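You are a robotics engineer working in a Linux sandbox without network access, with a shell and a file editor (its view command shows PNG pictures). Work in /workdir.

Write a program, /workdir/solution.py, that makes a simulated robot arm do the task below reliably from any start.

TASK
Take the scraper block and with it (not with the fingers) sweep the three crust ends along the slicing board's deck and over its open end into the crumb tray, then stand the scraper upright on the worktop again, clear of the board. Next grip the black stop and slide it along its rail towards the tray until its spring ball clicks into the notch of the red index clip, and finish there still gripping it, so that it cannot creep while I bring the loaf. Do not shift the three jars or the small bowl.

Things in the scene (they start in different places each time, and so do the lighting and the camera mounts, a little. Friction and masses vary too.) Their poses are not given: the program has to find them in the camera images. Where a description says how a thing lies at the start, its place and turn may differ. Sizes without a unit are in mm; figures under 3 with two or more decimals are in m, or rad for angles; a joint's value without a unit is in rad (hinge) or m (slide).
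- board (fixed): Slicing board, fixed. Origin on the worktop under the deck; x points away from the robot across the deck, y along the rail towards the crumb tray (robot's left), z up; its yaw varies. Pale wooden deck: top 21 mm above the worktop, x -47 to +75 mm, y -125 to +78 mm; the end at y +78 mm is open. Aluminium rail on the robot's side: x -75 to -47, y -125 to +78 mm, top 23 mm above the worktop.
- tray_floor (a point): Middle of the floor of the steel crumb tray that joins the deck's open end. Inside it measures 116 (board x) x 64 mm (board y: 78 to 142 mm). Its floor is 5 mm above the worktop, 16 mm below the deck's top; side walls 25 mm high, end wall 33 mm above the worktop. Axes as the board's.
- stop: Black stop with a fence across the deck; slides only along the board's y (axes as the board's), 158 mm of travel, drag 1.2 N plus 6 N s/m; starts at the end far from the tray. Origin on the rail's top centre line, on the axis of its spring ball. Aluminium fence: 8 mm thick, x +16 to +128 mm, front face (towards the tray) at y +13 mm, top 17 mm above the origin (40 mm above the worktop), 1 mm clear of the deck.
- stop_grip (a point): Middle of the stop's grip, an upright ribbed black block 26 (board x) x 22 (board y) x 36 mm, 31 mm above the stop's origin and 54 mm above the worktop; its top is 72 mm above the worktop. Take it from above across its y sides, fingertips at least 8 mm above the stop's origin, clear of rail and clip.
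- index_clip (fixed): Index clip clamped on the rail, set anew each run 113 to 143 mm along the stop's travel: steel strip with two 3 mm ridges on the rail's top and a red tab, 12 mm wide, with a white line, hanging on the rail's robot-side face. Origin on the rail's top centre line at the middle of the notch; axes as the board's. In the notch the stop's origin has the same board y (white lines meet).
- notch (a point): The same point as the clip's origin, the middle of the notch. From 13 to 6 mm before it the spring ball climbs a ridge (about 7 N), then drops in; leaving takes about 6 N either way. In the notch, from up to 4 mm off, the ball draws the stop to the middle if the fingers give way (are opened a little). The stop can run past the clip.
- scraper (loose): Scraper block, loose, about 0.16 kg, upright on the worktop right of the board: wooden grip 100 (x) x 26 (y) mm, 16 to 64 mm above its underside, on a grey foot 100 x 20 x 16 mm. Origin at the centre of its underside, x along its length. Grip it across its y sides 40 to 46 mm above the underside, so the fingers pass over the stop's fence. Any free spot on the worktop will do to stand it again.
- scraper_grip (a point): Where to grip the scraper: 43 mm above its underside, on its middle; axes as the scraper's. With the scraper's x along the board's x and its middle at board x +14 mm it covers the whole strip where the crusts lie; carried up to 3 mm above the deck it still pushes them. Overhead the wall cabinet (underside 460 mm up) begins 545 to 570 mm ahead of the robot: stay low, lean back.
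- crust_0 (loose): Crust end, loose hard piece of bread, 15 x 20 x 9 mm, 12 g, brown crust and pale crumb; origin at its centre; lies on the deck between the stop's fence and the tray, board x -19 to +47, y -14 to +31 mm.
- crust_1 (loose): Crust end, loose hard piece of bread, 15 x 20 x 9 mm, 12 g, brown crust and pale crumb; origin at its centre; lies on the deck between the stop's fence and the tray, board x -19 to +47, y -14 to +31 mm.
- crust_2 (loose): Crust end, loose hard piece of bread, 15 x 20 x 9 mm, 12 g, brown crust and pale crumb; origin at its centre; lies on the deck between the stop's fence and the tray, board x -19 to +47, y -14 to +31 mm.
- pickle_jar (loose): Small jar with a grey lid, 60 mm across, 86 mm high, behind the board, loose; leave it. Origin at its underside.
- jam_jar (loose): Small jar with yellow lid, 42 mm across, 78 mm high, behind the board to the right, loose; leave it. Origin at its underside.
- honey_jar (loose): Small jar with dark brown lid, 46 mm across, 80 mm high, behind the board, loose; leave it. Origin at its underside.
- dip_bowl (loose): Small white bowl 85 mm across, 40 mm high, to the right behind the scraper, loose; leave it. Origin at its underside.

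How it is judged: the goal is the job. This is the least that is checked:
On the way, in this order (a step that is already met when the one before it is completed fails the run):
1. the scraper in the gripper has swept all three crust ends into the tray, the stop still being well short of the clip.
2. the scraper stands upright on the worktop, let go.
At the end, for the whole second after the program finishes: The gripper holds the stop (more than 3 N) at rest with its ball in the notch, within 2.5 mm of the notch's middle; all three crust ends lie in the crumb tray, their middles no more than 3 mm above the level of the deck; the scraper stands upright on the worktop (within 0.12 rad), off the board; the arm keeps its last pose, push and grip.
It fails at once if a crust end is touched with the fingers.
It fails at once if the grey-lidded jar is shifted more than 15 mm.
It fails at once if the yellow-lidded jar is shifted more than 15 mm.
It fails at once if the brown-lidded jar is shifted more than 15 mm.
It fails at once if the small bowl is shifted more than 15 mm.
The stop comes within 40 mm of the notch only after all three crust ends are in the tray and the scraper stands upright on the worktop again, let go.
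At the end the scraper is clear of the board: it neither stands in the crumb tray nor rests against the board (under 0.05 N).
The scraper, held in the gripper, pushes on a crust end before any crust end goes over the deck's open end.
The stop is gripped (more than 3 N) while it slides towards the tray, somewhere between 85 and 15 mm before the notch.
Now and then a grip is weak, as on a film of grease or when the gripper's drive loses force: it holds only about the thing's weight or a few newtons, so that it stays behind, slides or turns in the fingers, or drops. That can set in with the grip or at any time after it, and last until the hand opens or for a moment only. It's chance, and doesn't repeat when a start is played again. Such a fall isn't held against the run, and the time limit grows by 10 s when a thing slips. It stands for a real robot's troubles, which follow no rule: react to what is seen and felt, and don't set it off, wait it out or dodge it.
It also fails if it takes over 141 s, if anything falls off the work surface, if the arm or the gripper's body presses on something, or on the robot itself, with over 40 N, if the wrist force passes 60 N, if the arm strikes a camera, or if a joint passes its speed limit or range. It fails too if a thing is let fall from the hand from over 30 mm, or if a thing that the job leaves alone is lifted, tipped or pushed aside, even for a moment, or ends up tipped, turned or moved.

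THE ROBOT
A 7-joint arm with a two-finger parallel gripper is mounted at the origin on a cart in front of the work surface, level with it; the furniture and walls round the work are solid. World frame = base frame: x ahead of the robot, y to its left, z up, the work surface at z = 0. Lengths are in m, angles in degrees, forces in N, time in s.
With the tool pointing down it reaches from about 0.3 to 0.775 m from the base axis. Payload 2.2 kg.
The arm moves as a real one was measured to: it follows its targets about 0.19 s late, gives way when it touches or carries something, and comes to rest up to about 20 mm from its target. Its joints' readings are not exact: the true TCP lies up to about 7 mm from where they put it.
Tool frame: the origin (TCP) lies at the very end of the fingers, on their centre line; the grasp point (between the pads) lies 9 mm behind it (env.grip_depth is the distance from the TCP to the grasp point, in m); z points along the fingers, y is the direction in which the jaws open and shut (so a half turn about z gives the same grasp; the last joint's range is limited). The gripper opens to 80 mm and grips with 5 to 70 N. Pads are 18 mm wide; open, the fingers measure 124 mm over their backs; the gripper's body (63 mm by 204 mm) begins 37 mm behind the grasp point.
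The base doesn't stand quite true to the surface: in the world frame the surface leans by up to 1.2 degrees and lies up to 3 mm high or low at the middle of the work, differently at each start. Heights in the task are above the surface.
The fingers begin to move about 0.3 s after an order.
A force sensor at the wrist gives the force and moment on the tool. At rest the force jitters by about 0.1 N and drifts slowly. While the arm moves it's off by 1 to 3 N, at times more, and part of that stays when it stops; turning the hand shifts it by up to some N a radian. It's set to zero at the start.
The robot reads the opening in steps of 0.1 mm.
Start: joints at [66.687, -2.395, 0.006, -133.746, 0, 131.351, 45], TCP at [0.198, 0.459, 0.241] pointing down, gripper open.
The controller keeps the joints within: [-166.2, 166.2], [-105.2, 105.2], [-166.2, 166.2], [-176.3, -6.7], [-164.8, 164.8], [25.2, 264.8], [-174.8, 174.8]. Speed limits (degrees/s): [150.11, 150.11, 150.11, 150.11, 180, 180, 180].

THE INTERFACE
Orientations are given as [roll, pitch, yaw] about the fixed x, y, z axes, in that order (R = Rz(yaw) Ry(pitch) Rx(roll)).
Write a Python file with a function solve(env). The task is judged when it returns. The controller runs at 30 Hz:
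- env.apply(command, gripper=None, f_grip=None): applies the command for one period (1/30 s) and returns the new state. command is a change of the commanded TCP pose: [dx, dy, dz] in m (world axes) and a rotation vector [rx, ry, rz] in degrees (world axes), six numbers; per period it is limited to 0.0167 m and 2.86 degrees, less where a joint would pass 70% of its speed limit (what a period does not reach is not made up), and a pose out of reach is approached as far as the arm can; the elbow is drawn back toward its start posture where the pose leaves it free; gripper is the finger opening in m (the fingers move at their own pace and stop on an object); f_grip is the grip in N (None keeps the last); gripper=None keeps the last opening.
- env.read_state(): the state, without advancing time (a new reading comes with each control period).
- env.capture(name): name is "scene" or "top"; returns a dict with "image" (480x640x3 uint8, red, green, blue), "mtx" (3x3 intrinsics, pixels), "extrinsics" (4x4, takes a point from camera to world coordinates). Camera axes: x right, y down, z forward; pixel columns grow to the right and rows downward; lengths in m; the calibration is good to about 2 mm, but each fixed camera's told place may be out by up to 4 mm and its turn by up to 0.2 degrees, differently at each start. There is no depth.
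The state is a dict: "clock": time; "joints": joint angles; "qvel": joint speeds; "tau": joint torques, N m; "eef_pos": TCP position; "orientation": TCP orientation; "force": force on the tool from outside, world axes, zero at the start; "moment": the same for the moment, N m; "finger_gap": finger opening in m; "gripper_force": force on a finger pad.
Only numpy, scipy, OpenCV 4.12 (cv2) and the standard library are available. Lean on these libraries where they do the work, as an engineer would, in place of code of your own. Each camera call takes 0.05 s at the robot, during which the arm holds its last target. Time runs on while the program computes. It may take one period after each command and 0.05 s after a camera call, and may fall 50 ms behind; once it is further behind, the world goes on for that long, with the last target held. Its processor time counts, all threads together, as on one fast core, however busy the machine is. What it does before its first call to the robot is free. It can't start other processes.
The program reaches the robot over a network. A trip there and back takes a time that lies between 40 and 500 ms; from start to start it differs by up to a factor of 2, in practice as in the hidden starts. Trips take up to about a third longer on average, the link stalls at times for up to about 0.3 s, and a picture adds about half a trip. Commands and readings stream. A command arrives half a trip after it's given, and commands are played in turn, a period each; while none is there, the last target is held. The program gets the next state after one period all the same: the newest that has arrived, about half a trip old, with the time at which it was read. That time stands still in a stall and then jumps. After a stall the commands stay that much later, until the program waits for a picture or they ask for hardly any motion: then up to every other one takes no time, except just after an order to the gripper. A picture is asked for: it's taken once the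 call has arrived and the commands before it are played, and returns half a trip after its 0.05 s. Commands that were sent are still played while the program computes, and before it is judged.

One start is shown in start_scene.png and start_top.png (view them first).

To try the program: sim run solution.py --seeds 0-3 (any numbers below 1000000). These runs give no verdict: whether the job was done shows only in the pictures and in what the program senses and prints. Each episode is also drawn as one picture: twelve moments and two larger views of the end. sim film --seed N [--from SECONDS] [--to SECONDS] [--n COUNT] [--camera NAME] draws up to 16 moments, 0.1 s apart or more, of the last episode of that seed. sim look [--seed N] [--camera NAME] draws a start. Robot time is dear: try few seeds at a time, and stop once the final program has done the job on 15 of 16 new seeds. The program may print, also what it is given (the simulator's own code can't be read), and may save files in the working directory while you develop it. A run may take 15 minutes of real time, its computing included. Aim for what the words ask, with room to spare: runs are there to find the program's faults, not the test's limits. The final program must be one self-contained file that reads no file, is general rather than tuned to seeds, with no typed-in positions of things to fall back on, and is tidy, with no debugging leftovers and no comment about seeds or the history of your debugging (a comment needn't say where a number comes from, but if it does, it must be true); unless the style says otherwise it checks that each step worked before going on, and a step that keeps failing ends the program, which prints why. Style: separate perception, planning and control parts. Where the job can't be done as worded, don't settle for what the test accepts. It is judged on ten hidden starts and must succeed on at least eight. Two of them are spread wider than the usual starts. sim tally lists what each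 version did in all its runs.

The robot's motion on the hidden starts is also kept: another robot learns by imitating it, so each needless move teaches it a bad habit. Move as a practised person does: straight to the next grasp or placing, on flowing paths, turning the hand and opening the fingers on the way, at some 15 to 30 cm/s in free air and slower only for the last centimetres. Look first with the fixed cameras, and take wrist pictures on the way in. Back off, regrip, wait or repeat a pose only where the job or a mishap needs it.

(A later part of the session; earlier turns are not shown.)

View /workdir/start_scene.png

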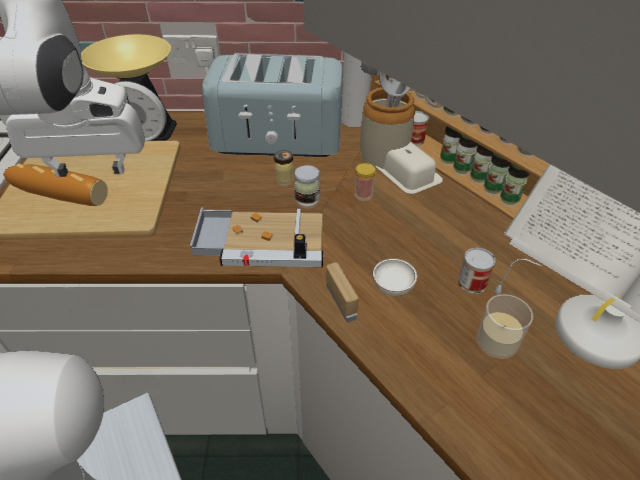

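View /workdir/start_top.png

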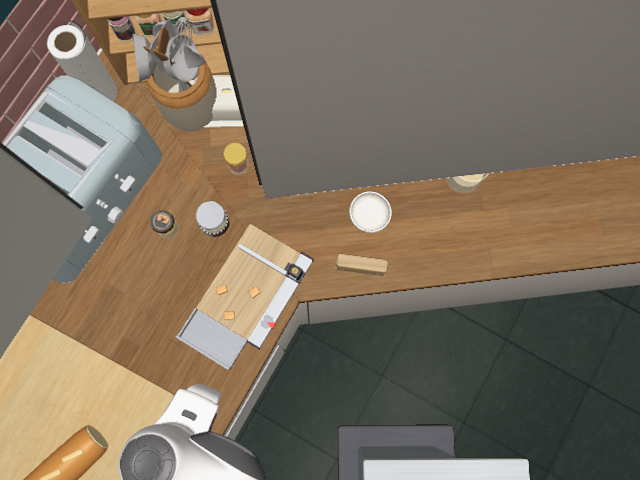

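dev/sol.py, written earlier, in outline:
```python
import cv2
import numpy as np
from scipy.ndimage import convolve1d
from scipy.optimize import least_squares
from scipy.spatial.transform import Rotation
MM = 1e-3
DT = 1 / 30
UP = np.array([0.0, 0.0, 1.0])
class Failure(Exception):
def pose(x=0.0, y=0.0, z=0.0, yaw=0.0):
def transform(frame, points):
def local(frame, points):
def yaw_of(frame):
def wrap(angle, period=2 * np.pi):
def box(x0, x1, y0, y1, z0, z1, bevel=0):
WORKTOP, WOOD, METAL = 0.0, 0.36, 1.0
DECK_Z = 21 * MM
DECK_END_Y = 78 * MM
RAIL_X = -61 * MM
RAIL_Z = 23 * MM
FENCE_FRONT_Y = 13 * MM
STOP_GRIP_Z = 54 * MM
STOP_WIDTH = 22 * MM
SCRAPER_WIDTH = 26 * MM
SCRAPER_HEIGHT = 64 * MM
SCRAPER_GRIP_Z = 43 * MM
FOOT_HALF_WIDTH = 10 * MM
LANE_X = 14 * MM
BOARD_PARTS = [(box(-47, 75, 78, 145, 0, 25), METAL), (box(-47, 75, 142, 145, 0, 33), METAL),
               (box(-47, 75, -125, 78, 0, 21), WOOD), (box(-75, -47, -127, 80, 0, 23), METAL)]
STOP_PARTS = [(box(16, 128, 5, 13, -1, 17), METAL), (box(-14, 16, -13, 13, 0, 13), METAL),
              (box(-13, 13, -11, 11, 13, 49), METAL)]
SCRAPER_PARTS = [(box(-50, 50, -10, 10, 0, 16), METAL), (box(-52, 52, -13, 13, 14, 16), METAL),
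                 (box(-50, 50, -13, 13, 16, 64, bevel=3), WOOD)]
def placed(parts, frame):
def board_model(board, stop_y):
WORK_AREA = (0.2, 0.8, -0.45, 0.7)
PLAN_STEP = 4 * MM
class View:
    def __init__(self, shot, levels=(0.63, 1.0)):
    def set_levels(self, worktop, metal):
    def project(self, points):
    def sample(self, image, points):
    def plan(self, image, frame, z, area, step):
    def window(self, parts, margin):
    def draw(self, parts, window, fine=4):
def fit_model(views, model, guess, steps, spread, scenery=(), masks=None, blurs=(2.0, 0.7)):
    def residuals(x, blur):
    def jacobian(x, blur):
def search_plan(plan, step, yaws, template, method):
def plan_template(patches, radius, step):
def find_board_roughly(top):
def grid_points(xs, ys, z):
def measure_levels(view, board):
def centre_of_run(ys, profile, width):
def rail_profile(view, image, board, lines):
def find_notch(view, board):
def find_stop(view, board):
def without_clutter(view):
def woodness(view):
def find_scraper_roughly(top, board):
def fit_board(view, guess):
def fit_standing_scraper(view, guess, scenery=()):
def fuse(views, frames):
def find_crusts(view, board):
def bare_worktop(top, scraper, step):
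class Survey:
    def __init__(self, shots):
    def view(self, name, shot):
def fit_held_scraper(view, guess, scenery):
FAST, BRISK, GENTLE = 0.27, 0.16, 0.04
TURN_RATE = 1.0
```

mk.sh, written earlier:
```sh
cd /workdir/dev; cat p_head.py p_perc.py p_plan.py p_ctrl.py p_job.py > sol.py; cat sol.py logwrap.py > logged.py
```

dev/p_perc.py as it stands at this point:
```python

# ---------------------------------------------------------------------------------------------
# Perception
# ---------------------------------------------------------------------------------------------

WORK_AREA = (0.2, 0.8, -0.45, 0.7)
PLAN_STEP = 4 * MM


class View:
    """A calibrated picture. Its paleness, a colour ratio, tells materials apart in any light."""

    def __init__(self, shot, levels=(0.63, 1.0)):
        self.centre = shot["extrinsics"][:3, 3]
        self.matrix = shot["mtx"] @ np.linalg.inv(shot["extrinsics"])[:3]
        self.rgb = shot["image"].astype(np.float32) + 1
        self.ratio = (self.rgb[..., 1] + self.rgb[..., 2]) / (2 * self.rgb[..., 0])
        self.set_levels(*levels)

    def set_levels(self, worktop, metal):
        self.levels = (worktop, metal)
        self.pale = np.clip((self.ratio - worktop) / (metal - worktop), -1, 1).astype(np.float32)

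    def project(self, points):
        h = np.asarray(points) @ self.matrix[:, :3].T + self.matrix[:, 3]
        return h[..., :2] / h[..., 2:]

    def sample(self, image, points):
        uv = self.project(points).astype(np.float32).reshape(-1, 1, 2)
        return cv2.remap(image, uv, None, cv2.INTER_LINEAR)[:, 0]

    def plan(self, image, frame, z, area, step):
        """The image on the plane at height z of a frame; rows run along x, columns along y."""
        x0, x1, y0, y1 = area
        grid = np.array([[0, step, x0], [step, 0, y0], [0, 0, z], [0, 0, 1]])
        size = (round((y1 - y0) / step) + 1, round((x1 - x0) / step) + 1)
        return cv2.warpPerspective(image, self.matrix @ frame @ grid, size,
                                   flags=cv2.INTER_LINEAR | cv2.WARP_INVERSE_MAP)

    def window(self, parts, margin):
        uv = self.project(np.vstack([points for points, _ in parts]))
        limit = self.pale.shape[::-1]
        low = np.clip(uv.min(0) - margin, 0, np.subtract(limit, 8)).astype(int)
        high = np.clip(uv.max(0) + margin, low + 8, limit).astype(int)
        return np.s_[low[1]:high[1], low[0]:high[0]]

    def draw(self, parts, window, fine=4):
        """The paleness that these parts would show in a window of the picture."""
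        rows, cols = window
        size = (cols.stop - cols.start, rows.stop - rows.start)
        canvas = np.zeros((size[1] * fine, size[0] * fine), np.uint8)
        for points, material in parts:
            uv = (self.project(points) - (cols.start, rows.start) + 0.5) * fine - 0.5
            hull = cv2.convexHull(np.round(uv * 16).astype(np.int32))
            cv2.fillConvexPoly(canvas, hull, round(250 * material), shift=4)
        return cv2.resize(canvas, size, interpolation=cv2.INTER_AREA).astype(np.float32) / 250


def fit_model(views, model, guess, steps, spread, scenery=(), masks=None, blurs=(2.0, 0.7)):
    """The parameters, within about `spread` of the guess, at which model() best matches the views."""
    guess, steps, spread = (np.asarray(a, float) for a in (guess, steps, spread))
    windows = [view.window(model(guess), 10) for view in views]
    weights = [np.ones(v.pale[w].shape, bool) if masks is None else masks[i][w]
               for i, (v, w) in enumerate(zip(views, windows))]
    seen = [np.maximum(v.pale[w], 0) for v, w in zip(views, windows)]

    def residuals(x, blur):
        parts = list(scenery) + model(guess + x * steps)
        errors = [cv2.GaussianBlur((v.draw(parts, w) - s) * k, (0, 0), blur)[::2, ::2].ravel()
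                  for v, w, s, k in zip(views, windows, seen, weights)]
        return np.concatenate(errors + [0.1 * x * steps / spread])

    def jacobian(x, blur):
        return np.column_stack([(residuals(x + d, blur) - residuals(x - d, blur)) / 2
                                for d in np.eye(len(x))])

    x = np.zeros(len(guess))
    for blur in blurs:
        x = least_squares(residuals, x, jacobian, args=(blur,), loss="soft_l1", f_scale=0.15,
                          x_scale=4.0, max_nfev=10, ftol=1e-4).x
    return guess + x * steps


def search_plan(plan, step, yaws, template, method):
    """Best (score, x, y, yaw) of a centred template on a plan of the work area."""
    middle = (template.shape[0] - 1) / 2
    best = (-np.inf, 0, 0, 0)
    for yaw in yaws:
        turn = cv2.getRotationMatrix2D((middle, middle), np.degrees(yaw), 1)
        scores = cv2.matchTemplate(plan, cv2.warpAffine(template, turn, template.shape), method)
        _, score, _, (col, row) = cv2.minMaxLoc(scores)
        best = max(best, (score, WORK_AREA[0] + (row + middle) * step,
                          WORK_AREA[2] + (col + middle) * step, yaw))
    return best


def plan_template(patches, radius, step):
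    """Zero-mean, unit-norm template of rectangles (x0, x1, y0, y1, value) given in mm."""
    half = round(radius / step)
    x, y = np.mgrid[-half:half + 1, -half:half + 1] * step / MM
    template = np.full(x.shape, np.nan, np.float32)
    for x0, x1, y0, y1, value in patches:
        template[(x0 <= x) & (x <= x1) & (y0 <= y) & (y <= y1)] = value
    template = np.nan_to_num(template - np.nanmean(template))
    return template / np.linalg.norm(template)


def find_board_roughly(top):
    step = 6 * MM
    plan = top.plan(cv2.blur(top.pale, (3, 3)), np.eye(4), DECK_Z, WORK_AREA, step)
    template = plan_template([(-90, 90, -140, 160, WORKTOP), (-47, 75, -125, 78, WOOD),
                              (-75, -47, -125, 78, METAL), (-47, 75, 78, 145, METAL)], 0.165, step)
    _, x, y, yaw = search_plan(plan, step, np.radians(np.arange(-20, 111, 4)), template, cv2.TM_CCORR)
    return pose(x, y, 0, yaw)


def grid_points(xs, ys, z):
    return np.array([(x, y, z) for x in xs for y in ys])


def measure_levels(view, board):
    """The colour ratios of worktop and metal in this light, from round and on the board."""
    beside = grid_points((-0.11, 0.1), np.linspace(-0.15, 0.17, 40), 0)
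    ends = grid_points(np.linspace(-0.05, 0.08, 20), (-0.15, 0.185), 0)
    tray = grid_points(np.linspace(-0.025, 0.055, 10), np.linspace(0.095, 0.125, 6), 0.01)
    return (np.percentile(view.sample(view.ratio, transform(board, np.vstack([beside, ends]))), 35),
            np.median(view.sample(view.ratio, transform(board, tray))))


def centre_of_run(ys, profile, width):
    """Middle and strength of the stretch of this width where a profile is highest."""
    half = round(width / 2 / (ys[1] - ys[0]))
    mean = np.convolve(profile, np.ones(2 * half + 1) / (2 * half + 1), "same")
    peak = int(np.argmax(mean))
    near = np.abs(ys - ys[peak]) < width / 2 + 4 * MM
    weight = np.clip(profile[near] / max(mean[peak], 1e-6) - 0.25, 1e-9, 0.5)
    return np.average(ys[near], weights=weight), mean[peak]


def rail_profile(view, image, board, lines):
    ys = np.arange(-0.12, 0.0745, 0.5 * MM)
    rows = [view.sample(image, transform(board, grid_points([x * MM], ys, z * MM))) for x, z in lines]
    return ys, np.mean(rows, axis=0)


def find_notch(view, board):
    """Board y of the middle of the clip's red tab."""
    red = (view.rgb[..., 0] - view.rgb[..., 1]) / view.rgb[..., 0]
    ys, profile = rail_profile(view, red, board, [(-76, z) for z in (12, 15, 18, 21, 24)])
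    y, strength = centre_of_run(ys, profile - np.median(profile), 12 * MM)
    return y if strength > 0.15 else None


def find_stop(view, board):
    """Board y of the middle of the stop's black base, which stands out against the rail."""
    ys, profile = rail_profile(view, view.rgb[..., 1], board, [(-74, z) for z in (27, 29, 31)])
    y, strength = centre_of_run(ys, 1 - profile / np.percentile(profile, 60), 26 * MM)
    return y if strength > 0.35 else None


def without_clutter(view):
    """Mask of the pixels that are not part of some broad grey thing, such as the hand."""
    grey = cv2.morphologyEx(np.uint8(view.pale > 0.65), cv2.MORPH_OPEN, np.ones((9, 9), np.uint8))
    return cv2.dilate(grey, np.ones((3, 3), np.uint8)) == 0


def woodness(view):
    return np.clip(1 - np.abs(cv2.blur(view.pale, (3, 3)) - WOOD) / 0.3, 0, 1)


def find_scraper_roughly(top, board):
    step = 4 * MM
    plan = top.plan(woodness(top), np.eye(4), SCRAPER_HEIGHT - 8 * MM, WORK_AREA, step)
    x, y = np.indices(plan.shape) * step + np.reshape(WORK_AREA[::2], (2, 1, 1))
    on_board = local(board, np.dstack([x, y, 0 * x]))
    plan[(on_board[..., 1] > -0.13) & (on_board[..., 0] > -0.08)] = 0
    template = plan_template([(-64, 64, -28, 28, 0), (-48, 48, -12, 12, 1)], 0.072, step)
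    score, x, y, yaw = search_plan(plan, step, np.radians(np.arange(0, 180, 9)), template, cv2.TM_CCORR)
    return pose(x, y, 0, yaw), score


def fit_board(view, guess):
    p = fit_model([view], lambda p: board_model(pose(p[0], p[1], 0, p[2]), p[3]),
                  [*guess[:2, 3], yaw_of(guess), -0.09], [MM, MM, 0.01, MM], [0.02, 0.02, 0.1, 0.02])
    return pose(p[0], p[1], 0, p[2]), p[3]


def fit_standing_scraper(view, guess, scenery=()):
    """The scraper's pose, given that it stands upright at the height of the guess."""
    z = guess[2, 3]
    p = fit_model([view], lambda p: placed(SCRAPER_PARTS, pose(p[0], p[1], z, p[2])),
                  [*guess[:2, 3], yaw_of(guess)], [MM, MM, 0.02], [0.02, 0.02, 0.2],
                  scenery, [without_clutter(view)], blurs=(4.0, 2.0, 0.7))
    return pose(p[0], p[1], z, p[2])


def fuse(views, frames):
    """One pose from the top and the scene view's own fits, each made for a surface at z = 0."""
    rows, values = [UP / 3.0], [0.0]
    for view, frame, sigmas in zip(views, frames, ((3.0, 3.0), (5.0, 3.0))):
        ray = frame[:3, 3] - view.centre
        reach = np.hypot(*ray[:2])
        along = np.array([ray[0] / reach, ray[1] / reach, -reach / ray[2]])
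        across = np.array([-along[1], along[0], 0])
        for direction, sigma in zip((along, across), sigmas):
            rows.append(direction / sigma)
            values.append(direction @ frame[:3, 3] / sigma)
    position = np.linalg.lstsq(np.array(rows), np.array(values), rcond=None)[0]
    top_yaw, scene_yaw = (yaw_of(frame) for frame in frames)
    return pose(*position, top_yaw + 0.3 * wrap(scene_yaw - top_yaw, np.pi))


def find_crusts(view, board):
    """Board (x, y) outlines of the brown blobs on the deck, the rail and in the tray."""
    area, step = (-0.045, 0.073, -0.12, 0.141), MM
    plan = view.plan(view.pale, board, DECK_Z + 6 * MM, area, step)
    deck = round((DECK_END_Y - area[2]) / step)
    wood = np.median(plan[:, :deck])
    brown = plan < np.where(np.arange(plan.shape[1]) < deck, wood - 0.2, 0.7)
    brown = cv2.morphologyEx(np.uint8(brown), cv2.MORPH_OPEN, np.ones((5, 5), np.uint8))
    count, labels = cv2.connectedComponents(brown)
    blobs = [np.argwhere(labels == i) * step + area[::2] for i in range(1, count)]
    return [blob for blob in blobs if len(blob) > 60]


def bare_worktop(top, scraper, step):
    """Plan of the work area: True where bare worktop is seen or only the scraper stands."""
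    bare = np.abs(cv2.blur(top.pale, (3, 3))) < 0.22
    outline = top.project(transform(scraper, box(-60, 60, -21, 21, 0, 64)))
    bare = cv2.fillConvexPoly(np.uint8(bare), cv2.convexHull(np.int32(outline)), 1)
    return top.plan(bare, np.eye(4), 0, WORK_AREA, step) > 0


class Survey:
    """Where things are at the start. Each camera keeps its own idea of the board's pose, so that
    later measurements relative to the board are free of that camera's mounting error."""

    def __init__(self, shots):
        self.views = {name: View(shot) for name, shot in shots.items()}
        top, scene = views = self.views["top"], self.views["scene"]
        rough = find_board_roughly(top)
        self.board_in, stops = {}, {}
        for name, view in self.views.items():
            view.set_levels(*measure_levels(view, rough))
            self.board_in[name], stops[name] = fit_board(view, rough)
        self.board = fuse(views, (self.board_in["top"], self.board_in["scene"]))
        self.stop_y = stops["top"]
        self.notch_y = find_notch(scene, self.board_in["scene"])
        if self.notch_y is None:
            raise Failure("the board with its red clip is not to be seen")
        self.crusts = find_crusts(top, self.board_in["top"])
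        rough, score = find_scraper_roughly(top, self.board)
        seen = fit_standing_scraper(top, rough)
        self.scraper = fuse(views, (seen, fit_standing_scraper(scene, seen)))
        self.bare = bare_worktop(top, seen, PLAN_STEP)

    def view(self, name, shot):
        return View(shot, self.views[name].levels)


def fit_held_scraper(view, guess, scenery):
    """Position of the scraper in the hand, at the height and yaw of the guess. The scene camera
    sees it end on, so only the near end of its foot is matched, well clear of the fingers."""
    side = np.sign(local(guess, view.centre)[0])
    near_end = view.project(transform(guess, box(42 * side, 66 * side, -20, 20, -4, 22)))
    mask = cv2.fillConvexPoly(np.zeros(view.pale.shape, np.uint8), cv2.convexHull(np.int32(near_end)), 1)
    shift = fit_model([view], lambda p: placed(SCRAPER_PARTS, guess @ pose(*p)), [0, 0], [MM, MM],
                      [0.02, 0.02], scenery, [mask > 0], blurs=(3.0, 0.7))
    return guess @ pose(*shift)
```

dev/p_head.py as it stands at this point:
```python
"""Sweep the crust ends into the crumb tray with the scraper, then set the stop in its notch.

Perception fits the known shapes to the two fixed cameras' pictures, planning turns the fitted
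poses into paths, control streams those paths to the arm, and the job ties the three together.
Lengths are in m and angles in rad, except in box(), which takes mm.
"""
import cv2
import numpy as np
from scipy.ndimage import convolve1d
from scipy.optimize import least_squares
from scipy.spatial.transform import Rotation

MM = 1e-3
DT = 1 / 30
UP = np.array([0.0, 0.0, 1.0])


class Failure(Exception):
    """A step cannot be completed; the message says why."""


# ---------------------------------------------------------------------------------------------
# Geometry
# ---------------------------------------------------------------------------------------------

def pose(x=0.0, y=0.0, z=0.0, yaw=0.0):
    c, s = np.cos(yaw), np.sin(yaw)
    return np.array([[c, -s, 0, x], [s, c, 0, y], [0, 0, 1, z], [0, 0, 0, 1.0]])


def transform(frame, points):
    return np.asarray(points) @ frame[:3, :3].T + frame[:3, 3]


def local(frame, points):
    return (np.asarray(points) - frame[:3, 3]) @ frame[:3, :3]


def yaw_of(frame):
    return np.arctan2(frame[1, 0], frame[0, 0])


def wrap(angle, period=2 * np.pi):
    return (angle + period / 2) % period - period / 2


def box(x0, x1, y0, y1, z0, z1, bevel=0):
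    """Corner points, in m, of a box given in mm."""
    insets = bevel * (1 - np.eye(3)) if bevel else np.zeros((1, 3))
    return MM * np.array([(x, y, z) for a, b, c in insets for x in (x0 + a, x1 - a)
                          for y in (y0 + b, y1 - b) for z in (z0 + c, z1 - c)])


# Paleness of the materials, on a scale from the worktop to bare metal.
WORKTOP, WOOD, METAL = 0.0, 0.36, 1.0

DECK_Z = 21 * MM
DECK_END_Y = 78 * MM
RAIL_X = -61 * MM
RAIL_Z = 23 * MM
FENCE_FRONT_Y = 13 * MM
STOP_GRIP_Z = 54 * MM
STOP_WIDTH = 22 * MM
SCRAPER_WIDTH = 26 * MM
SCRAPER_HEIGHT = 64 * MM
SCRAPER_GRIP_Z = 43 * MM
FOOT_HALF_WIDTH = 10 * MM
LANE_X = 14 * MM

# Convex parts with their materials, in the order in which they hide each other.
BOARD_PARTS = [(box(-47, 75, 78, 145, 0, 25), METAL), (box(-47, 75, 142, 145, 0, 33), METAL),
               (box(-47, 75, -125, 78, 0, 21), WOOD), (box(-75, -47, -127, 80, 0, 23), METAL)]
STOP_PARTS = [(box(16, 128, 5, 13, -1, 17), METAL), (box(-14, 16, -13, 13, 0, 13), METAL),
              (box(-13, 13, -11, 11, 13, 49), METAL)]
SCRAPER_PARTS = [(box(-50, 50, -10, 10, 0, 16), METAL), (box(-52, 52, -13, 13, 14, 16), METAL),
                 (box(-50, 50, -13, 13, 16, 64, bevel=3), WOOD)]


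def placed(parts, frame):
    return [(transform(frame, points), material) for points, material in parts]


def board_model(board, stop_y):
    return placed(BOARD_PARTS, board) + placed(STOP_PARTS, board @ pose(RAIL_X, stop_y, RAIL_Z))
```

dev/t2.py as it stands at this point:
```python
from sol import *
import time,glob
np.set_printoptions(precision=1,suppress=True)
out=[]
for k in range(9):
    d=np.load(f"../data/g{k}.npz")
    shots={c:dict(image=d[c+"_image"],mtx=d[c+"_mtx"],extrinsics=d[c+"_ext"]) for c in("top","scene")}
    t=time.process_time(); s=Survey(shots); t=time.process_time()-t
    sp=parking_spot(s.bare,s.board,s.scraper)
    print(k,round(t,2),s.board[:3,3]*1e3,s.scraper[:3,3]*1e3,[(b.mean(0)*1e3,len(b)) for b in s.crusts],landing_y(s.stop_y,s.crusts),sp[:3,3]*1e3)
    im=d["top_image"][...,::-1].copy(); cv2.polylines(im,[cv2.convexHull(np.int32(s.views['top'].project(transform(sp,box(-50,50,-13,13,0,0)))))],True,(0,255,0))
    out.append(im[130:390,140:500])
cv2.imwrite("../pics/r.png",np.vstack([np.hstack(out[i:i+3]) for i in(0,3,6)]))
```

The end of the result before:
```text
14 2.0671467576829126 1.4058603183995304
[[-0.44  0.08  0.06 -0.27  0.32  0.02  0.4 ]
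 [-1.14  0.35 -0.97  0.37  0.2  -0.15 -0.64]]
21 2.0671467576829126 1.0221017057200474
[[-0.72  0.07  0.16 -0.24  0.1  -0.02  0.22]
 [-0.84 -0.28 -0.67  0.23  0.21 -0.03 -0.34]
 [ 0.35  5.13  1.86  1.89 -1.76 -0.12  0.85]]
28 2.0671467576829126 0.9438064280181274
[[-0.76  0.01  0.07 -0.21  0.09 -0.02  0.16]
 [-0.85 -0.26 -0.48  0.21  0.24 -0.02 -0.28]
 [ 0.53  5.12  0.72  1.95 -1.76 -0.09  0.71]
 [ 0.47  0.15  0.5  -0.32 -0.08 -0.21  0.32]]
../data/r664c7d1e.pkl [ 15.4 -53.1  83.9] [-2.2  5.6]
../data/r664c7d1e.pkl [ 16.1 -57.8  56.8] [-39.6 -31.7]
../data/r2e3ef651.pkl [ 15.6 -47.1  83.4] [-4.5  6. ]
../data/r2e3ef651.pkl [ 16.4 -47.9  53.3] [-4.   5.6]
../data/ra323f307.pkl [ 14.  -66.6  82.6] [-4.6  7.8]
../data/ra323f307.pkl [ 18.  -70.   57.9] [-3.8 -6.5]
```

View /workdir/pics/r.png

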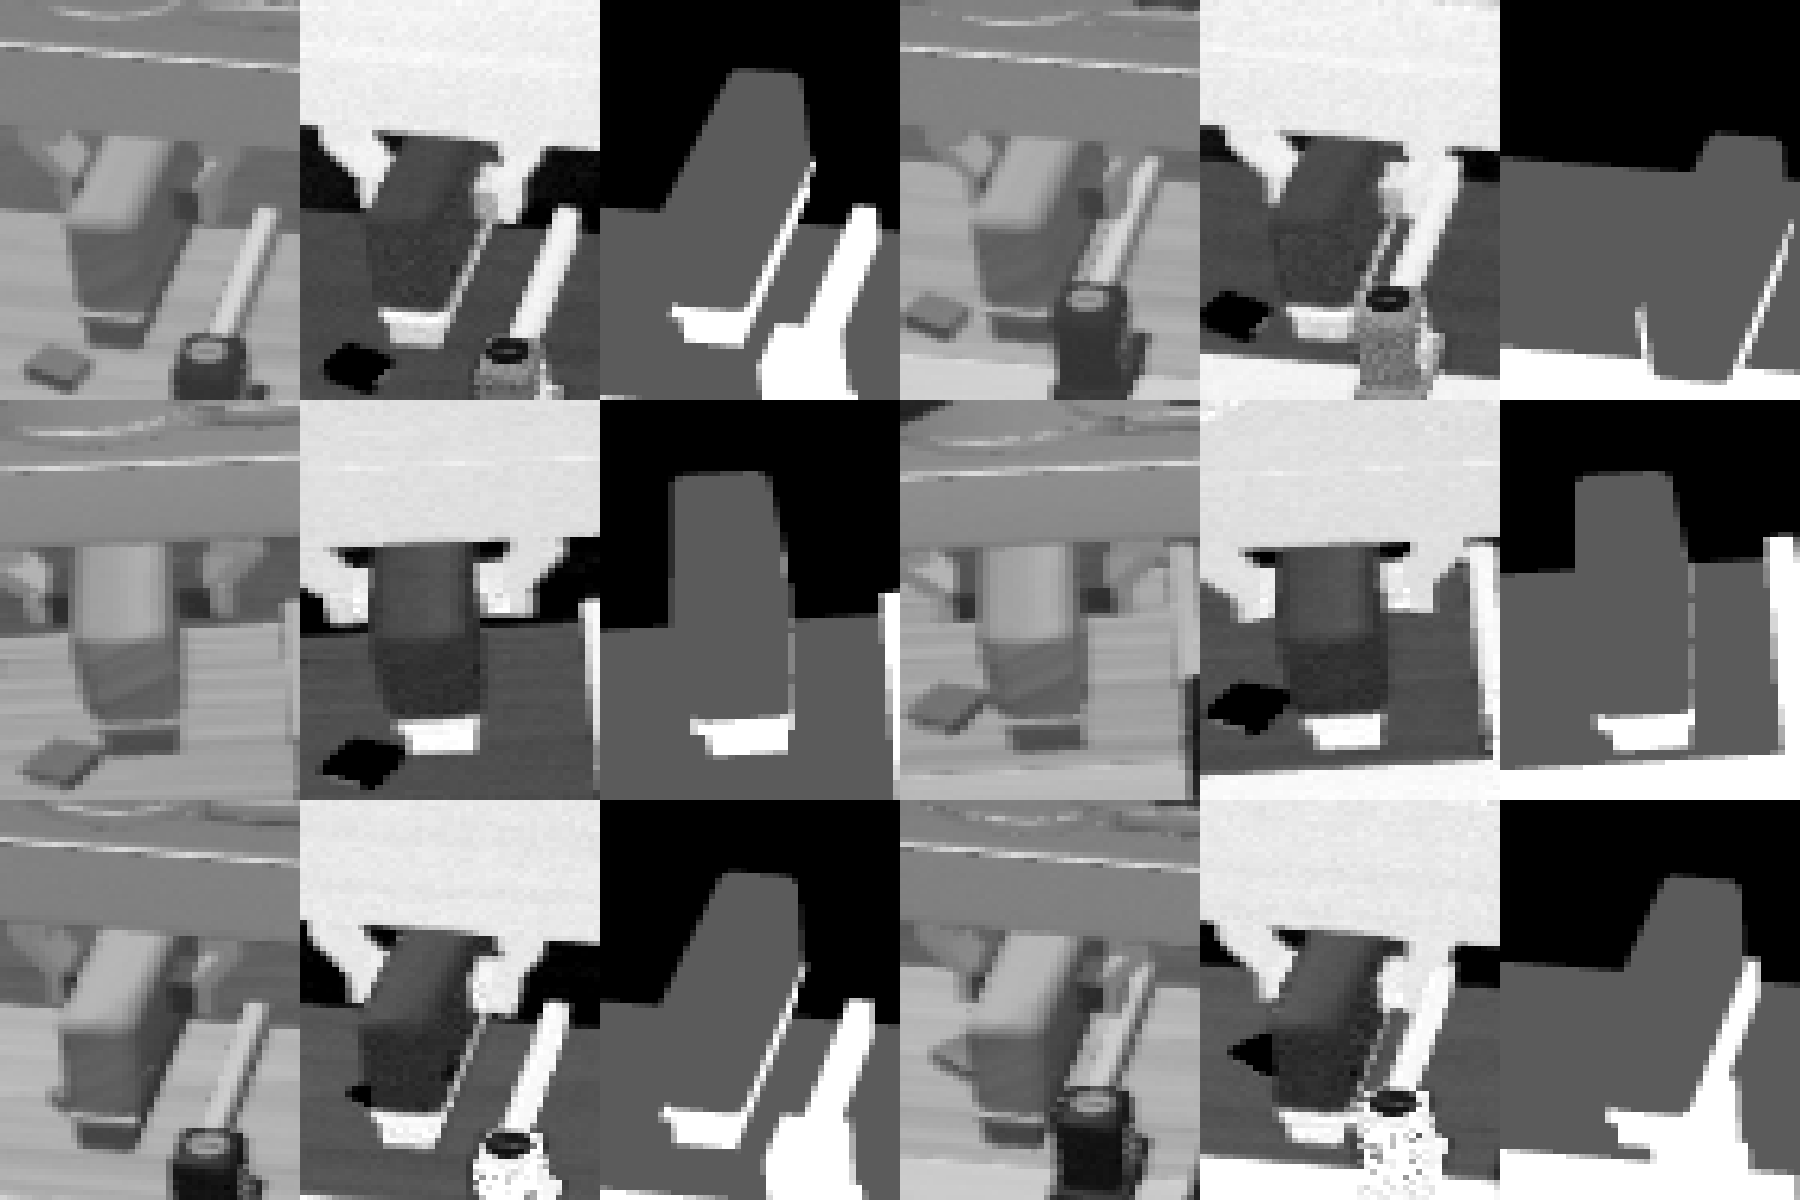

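```bash
cd /workdir/dev; cat > t4.py <<'E'
from sol import *; import pickle,sys
out=[]
for f in sys.argv[1:]:
    L=pickle.load(open(f,'rb')); sv=Survey({s['name']:s for s in L['shots'][:2]}); Bs=sv.board_in['scene']; row=[]
    face=Bs@np.array([[0,0,1,-0.075],[0,-1,0,0],[-1,0,0,0],[0,0,0,1.]])
    for s,y in ((L['shots'][1],sv.stop_y),(L['shots'][-1],sv.notch_y)):
        v=sv.view('scene',s); im=np.uint8(v.plan(v.rgb-1,face,0,(-0.06,0,-y-0.04,-y+0.04),0.000125))[...,::-1].copy()
        for d in (-13,0,13): cv2.line(im,(320+d*8,0),(320+d*8,480),(0,255,0))
        for z in (23,30,40): cv2.line(im,(0,480-z*8),(640,480-z*8),(255,255,0))
        row.append(im)
    out.append(np.hstack(row))
cv2.imwrite("../pics/r.png",np.vstack(out))
E
python3 t4.py ../data/r664c7d1e.pkl ../data/r2e3ef651.pkl ../data/ra323f307.pkl
```

View /workdir/pics/r.png

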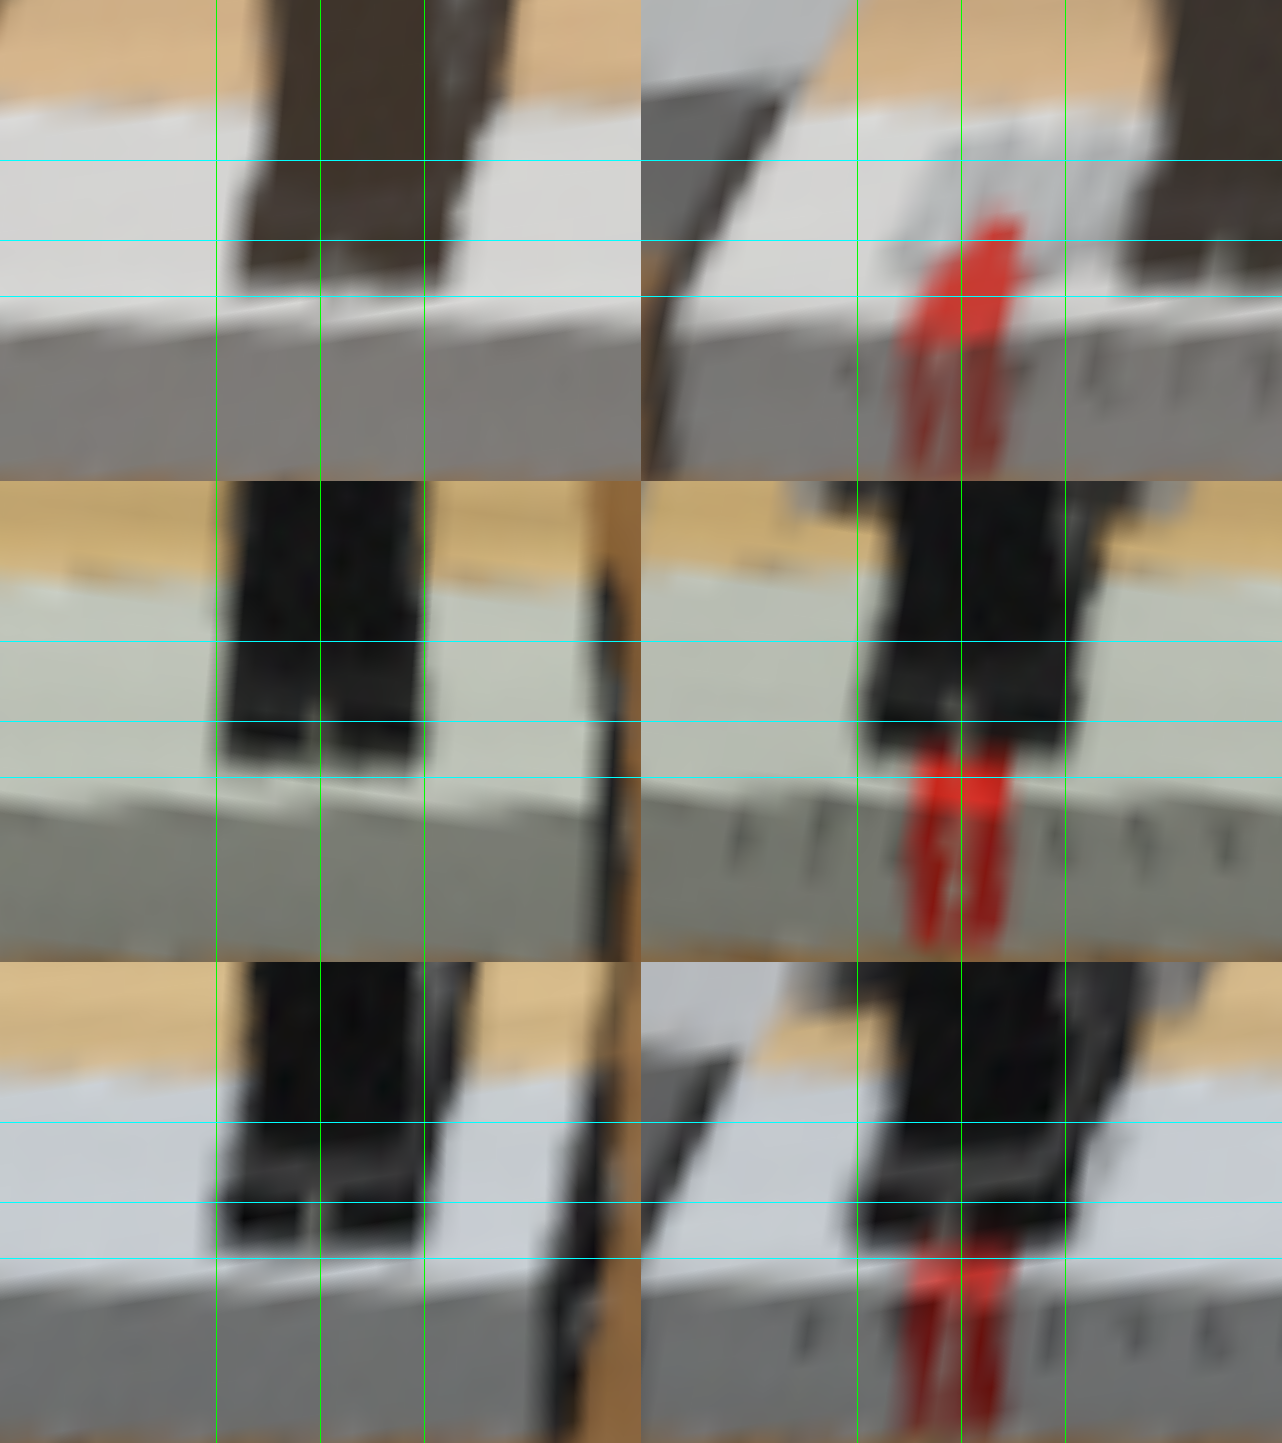

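```bash
cd /workdir/dev; python3 - <<'E'
s=open('p_perc.py').read()
a=s.index("def fit_board"); b=s.index("def fit_standing")
s=s[:a]+'''def fit_board(view, guess):
    """The board's pose and the stop's board y, as this one view has them."""
    p = fit_model([view], lambda p: board_model(pose(*p[:4]), p[4]), [*guess[:3, 3], yaw_of(guess), -0.09],
                  [MM, MM, MM, 0.01, MM], [0.02, 0.02, 0.01, 0.1, 0.02])
    return pose(*p[:4]), p[4]


'''+s[b:]
open('p_perc.py','w').write(s)
s=open('p_head.py').read()
s=s.replace("(box(-52, 52, -13, 13, 14, 16), METAL)","(box(-52, 52, -11, 11, 14, 16), METAL)")
open('p_head.py','w').write(s)
E
sh mk.sh; cat > t5.py <<'E'
from sol import *
import time
np.set_printoptions(precision=1,suppress=True); out=[]
for k in range(9):
    d=np.load(f"../data/g{k}.npz")
    shots={c:dict(image=d[c+"_image"],mtx=d[c+"_mtx"],extrinsics=d[c+"_ext"]) for c in("top","scene")}
    t=time.process_time(); s=Survey(shots); t=time.process_time()-t
    print(k,round(t,2),s.board[:3,3]*1e3,*[(c,np.array([s.board_in[c][2,3],fit_board(v,s.board_in[c])[1],find_stop(v,s.board_in[c]),find_notch(v,s.board_in[c])])*1e3) for c,v in s.views.items()])
    if k in(2,3,6):
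        row=[]
        for c,v in s.views.items():
            parts=board_model(s.board_in[c],s.stop_y); w=v.window(parts,6); e=v.draw(parts,w)-v.pale[w]
            im=cv2.resize(np.uint8(np.clip(128+e*150,0,255)),None,fx=4.5,fy=4.5,interpolation=cv2.INTER_NEAREST); cv=np.zeros((680,720),np.uint8); im=im[:680,:720]; cv[:im.shape[0],:im.shape[1]]=im; row.append(cv)
        out.append(np.hstack(row))
cv2.imwrite("../pics/r.png",np.vstack(out))
E
OMP_NUM_THREADS=1 python3 t5.py
```

View /workdir/pics/r.png

```text
0 0.14 [493.1 414.8   0.8] ('top', array([  5.4, -98.1, -97.4,  36.5])) ('scene', array([  -5.3,  -98. , -100. ,   36.2]))
1 0.14 [445.7 403.1  -0.2] ('top', array([ -2.5, -92.4, -91.9,  26.9])) ('scene', array([ -3.2, -92. , -92.8,  27. ]))
2 0.13 [475.5 409.6  -0.3] ('top', array([  2.5, -95.3, -94.7,  28.3])) ('scene', array([-10.2, -95.4, -94.4,  29.5]))
3 0.14 [483.1 419.4   2. ] ('top', array([  6.5, -86.2, -85.6,  41.6])) ('scene', array([ -1.5, -88.3, -89.6,  41.3]))
4 0.14 [491.8 439.    0.8] ('top', array([ -1.6, -98.1, -97.8,  26. ])) ('scene', array([ -1.4, -98.4, -99.3,  26.1]))
5 0.14 [477.3 425.1   0.3] ('top', array([  2.6, -95.5, -95.5,  26.1])) ('scene', array([ -17.4,  -99.6, -100.5,   25.3]))
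6 0.14 [469.5 388.8   0.6] ('top', array([  3.5, -81. , -80.8,  16.9])) ('scene', array([-10.3, -81.8, -80.9,  18. ]))
7 0.16 [489.4 399.1  -1. ] ('top', array([ -2.8, -93.3, -92.8,  18.1])) ('scene', array([ -6. , -93. , -93.5,  19.2]))
8 0.14 [483.7 419.1   1.4] ('top', array([ -8.2, -90. , -89.4,  25.4])) ('scene', array([ -5.9, -89.4, -90.3,  25.5]))
```

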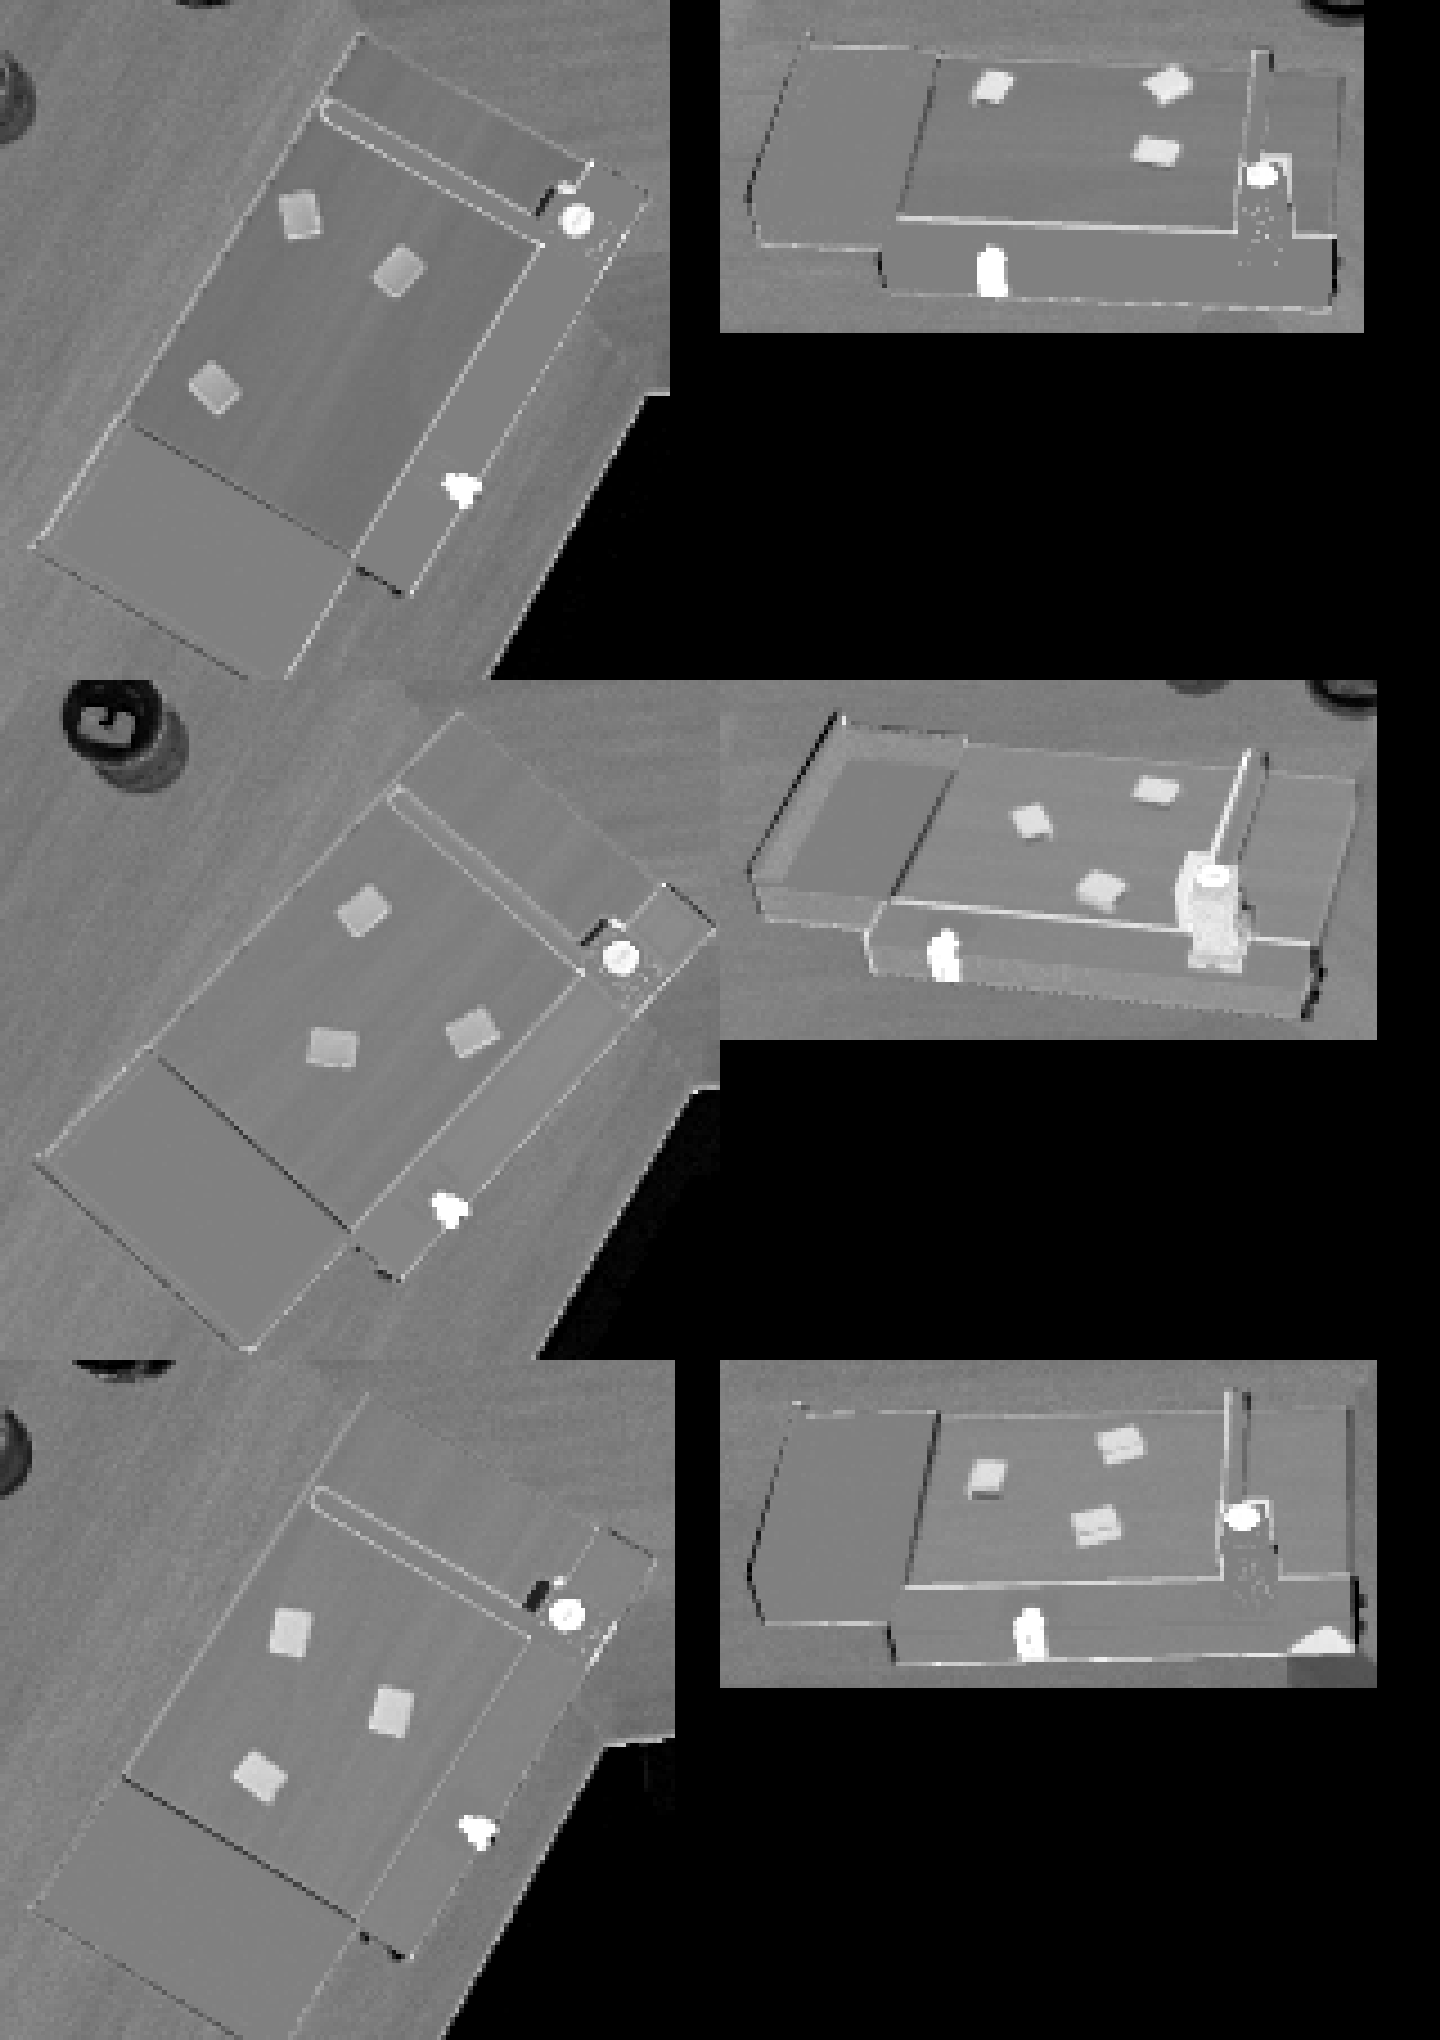

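```bash
cd /workdir/dev; python3 - <<'E'
s=open('p_head.py').read()
s=s.replace("(box(-47, 75, 78, 145, 0, 25), METAL), (box(-47, 75, 142, 145, 0, 33), METAL)","(box(-47, 75, 78, 145, 0, 25), METAL), (box(-47, 75, 142, 146, 0, 33), METAL)")
s=s.replace("box(-75, -47, -127, 80, 0, 23)","box(-75, -47, -128, 81, 0, 23, bevel=1)")
s=s.replace('''class Failure(Exception):
    """A step cannot be completed; the message says why."""
''','''class Failure(Exception):
    """The job cannot be completed; the message says why."""


class Mishap(Exception):
    """A step went wrong in a way that may be put right; the message says how."""
''')
open('p_head.py','w').write(s)
s=open('p_perc.py').read()
a=s.index("def fit_board"); 
s=s[:a]+'''def fit_board(view, guess):
    """The board's pose and the stop's board y, as this one view has them."""
    p = fit_model([view], lambda p: board_model(pose(p[0], p[1], 0, p[2]), p[3]),
                  [*guess[:2, 3], yaw_of(guess), -0.09], [MM, MM, 0.01, MM], [0.02, 0.02, 0.1, 0.02])
    return pose(p[0], p[1], 0, p[2]), p[3]


def fit_standing_scraper(view, guess, scenery=()):
    """The scraper's pose, given that it stands upright at the height of the guess."""
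    z = guess[2, 3]
    p = fit_model([view], lambda p: placed(SCRAPER_PARTS, pose(p[0], p[1], z, p[2])),
                  [*guess[:2, 3], yaw_of(guess)], [MM, MM, 0.02], [0.02, 0.02, 0.2],
                  scenery, [without_clutter(view)], blurs=(4.0, 2.0, 0.7))
    return pose(p[0], p[1], z, p[2])


def region(view, points):
    """Mask of the pixels that the hull of these points covers."""
    hull = cv2.convexHull(np.round(view.project(points)).astype(np.int32))
    return cv2.fillConvexPoly(np.zeros(view.pale.shape, np.uint8), hull, 1) > 0


def find_foot(view, guess, stop):
    """Pixel of the middle of the held scraper's near foot end, or None if that is not in sight.
    The scene camera sees the scraper end on, and its wood is as pale as the deck's."""
    foot = [(transform(guess, box(-51, -49, -10, 10, 0, 16)), METAL)]
    near, wide = view.window(foot, 3), view.window(foot, 15)
    hidden = region(view, transform(stop, box(-16, 16, -14, 14, 0, 52)))
    grey = np.clip((view.pale - WOOD) / (METAL - WOOD), 0, 1) * ~hidden
    scores = cv2.matchTemplate(grey[wide], view.draw(foot, near), cv2.TM_CCOEFF_NORMED)
    scores = cv2.resize(scores, None, fx=8, fy=8, interpolation=cv2.INTER_CUBIC)
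    _, score, _, peak = cv2.minMaxLoc(scores)
    shift = (np.array(peak) + 0.5) / 8 - 0.5 - [near[i].start - wide[i].start for i in (1, 0)]
    return view.project(transform(guess, FOOT_END)) + shift if score > 0.6 else None


'''+s[s.index("def fuse("):s.index("def fit_held_scraper")].rstrip()+"\n"
s=s.replace('''    def sample(self''','''    def on_plane(self, pixel, frame, z):
        """The point, in a frame, at which a pixel's ray meets that frame's plane at height z."""
        m = self.matrix @ frame
        x, y, w = np.linalg.solve(np.column_stack([m[:, 0], m[:, 1], m[:, 2] * z + m[:, 3]]), [*pixel, 1])
        return np.array([x / w, y / w, z])

    def sample(self''')
s=s.replace("PLAN_STEP = 4 * MM\n","PLAN_STEP = 4 * MM\nFOOT_END = np.array([-50, 0, 8]) * MM\n")
s=s.replace("for z in (27, 29, 31)","for z in (27, 28, 29, 30)")
s=s.replace('''        self.notch_y = find_notch(scene, self.board_in["scene"])
        if self.notch_y is None:''','''        self.scene_fence_error = stops["scene"] - stops["top"]
        self.notch_y = find_notch(top, self.board_in["top"])
        self.scene_notch_y = find_notch(scene, self.board_in["scene"])
        if self.notch_y is None or self.scene_notch_y is None:''')
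open('p_perc.py','w').write(s)
s=open('p_ctrl.py').read()
import re
s=re.sub(r"JOINT_BIAS = .*","JOINT_BIAS = np.array([-0.45, -1.35, 0.1, 0.25, 0.1, 0, 0.1])",s)
s=re.sub(r"JOINT_FRICTION = .*","JOINT_FRICTION = np.array([0.2, 0.85, 0.35, 1.05, 0.7, 0.77, 0.33])",s)
s=re.sub(r"JOINT_DRAG = .*","JOINT_DRAG = np.array([0.3, 4.5, 1.0, 2.0, -1.3, -0.1, 0.3])",s)
open('p_ctrl.py','w').write(s)
E
sh mk.sh; cat > t3.py <<'E'
from sol import *; import pickle,sys
np.set_printoptions(precision=1,suppress=True); out=[]
for f in sys.argv[1:]:
    L=pickle.load(open(f,'rb')); sv=Survey({s['name']:s for s in L['shots'][:2]}); Bs=sv.board_in['scene']; zl=local(sv.board,L['shots'][3]['state']['eef_pos'])[2]; row=[]
    for s in L['shots'][2:4]:
        v=sv.view('scene',s); h=local(sv.board,s['state']['eef_pos']); z=h[2]-zl+DECK_Z
        for d in ((0,0),(.008,-.006),(-.01,.01)):
            g=Bs@pose(h[0]+d[0],h[1]+d[1],z); px=find_foot(v,g,Bs@pose(RAIL_X,sv.stop_y+sv.scene_fence_error,RAIL_Z))
            print(f,h*1e3,None if px is None else (v.on_plane(px,Bs,z+FOOT_END[2])-FOOT_END-h)[:2]*1e3, round(sv.scene_fence_error*1e3,1))
E
python3 t3.py ../data/r664c7d1e.pkl ../data/r2e3ef651.pkl ../data/ra323f307.pkl;  OMP_NUM_THREADS=1 python3 t5.py
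```

```text
../data/r664c7d1e.pkl [ 15.7 -52.6  83.9] [-1.2  3.8] -1.3
../data/r664c7d1e.pkl [ 15.7 -52.6  83.9] [-16.  -34.1] -1.3
../data/r664c7d1e.pkl [ 15.7 -52.6  83.9] [-1.3  3.4] -1.3
../data/r664c7d1e.pkl [ 16.4 -57.3  56.8] [-15.2 -25.5] -1.3
../data/r664c7d1e.pkl [ 16.4 -57.3  56.8] [ 0.8 10.8] -1.3
../data/r664c7d1e.pkl [ 16.4 -57.3  56.8] [ 0.9 10.1] -1.3
../data/r2e3ef651.pkl [ 15.9 -46.5  83.4] [-2.2  7.1] 0.1
../data/r2e3ef651.pkl [ 15.9 -46.5  83.4] [-25.8 -21.3] 0.1
../data/r2e3ef651.pkl [ 15.9 -46.5  83.4] [-2.2  7.1] 0.1
../data/r2e3ef651.pkl [ 16.7 -47.4  53.4] [-2.   6.2] 0.1
../data/r2e3ef651.pkl [ 16.7 -47.4  53.4] [-2.   5.9] 0.1
../data/r2e3ef651.pkl [ 16.7 -47.4  53.4] [-2.3  6.3] 0.1
../data/ra323f307.pkl [ 14.1 -66.1  82.7] [-3.2  6.3] 0.4
../data/ra323f307.pkl [ 14.1 -66.1  82.7] [-20.7 -37.9] 0.4
../data/ra323f307.pkl [ 14.1 -66.1  82.7] [-3.2  5.9] 0.4
../data/ra323f307.pkl [ 18.1 -69.5  58. ] [-2.6  7.1] 0.4
../data/ra323f307.pkl [ 18.1 -69.5  58. ] [-2.6  8.3] 0.4
../data/ra323f307.pkl [ 18.1 -69.5  58. ] [-2.4  8.9] 0.4
0 0.15 [493.6 414.3   0.6] ('top', array([  0. , -97.7, -97.7,  36.7])) ('scene', array([  0. , -97. , -98.1,  36.9]))
1 0.13 [446.4 402.7  -0.2] ('top', array([  0. , -90.9, -91.1,  27.6])) ('scene', array([  0. , -91. , -91.7,  27.6]))
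2 0.13 [476.5 408.9  -0.4] ('top', array([  0. , -94.9, -94.6,  28.6])) ('scene', array([  0. , -92.5, -91.6,  30.6]))
3 0.14 [483.3 419.1   1.9] ('top', array([  0. , -85.8, -86.1,  41.8])) ('scene', array([  0. , -86.9, -89. ,  41.5]))
4 0.13 [492.2 438.6   0.7] ('top', array([  0. , -97.7, -97.2,  26.4])) ('scene', array([  0. , -97.6, -98.6,  26.5]))
5 0.13 [478.6 424.6   0.2] ('top', array([  0. , -95.2, -95.3,  26.6])) ('scene', array([  0. , -95.5, -96.3,  26.7]))
6 0.12 [470.4 388.3   0.6] ('top', array([  0. , -80.4, -80.9,  17.2])) ('scene', array([  0. , -79.1, -78.3,  19.1]))
7 0.13 [490.  398.5  -1.1] ('top', array([  0. , -92.6, -92.1,  18.7])) ('scene', array([  0. , -91.3, -92.1,  19.6]))
8 0.12 [484.8 418.3   1.2] ('top', array([  0. , -87.8, -87.8,  26.4])) ('scene', array([  0. , -87.5, -88. ,  26.7]))
```

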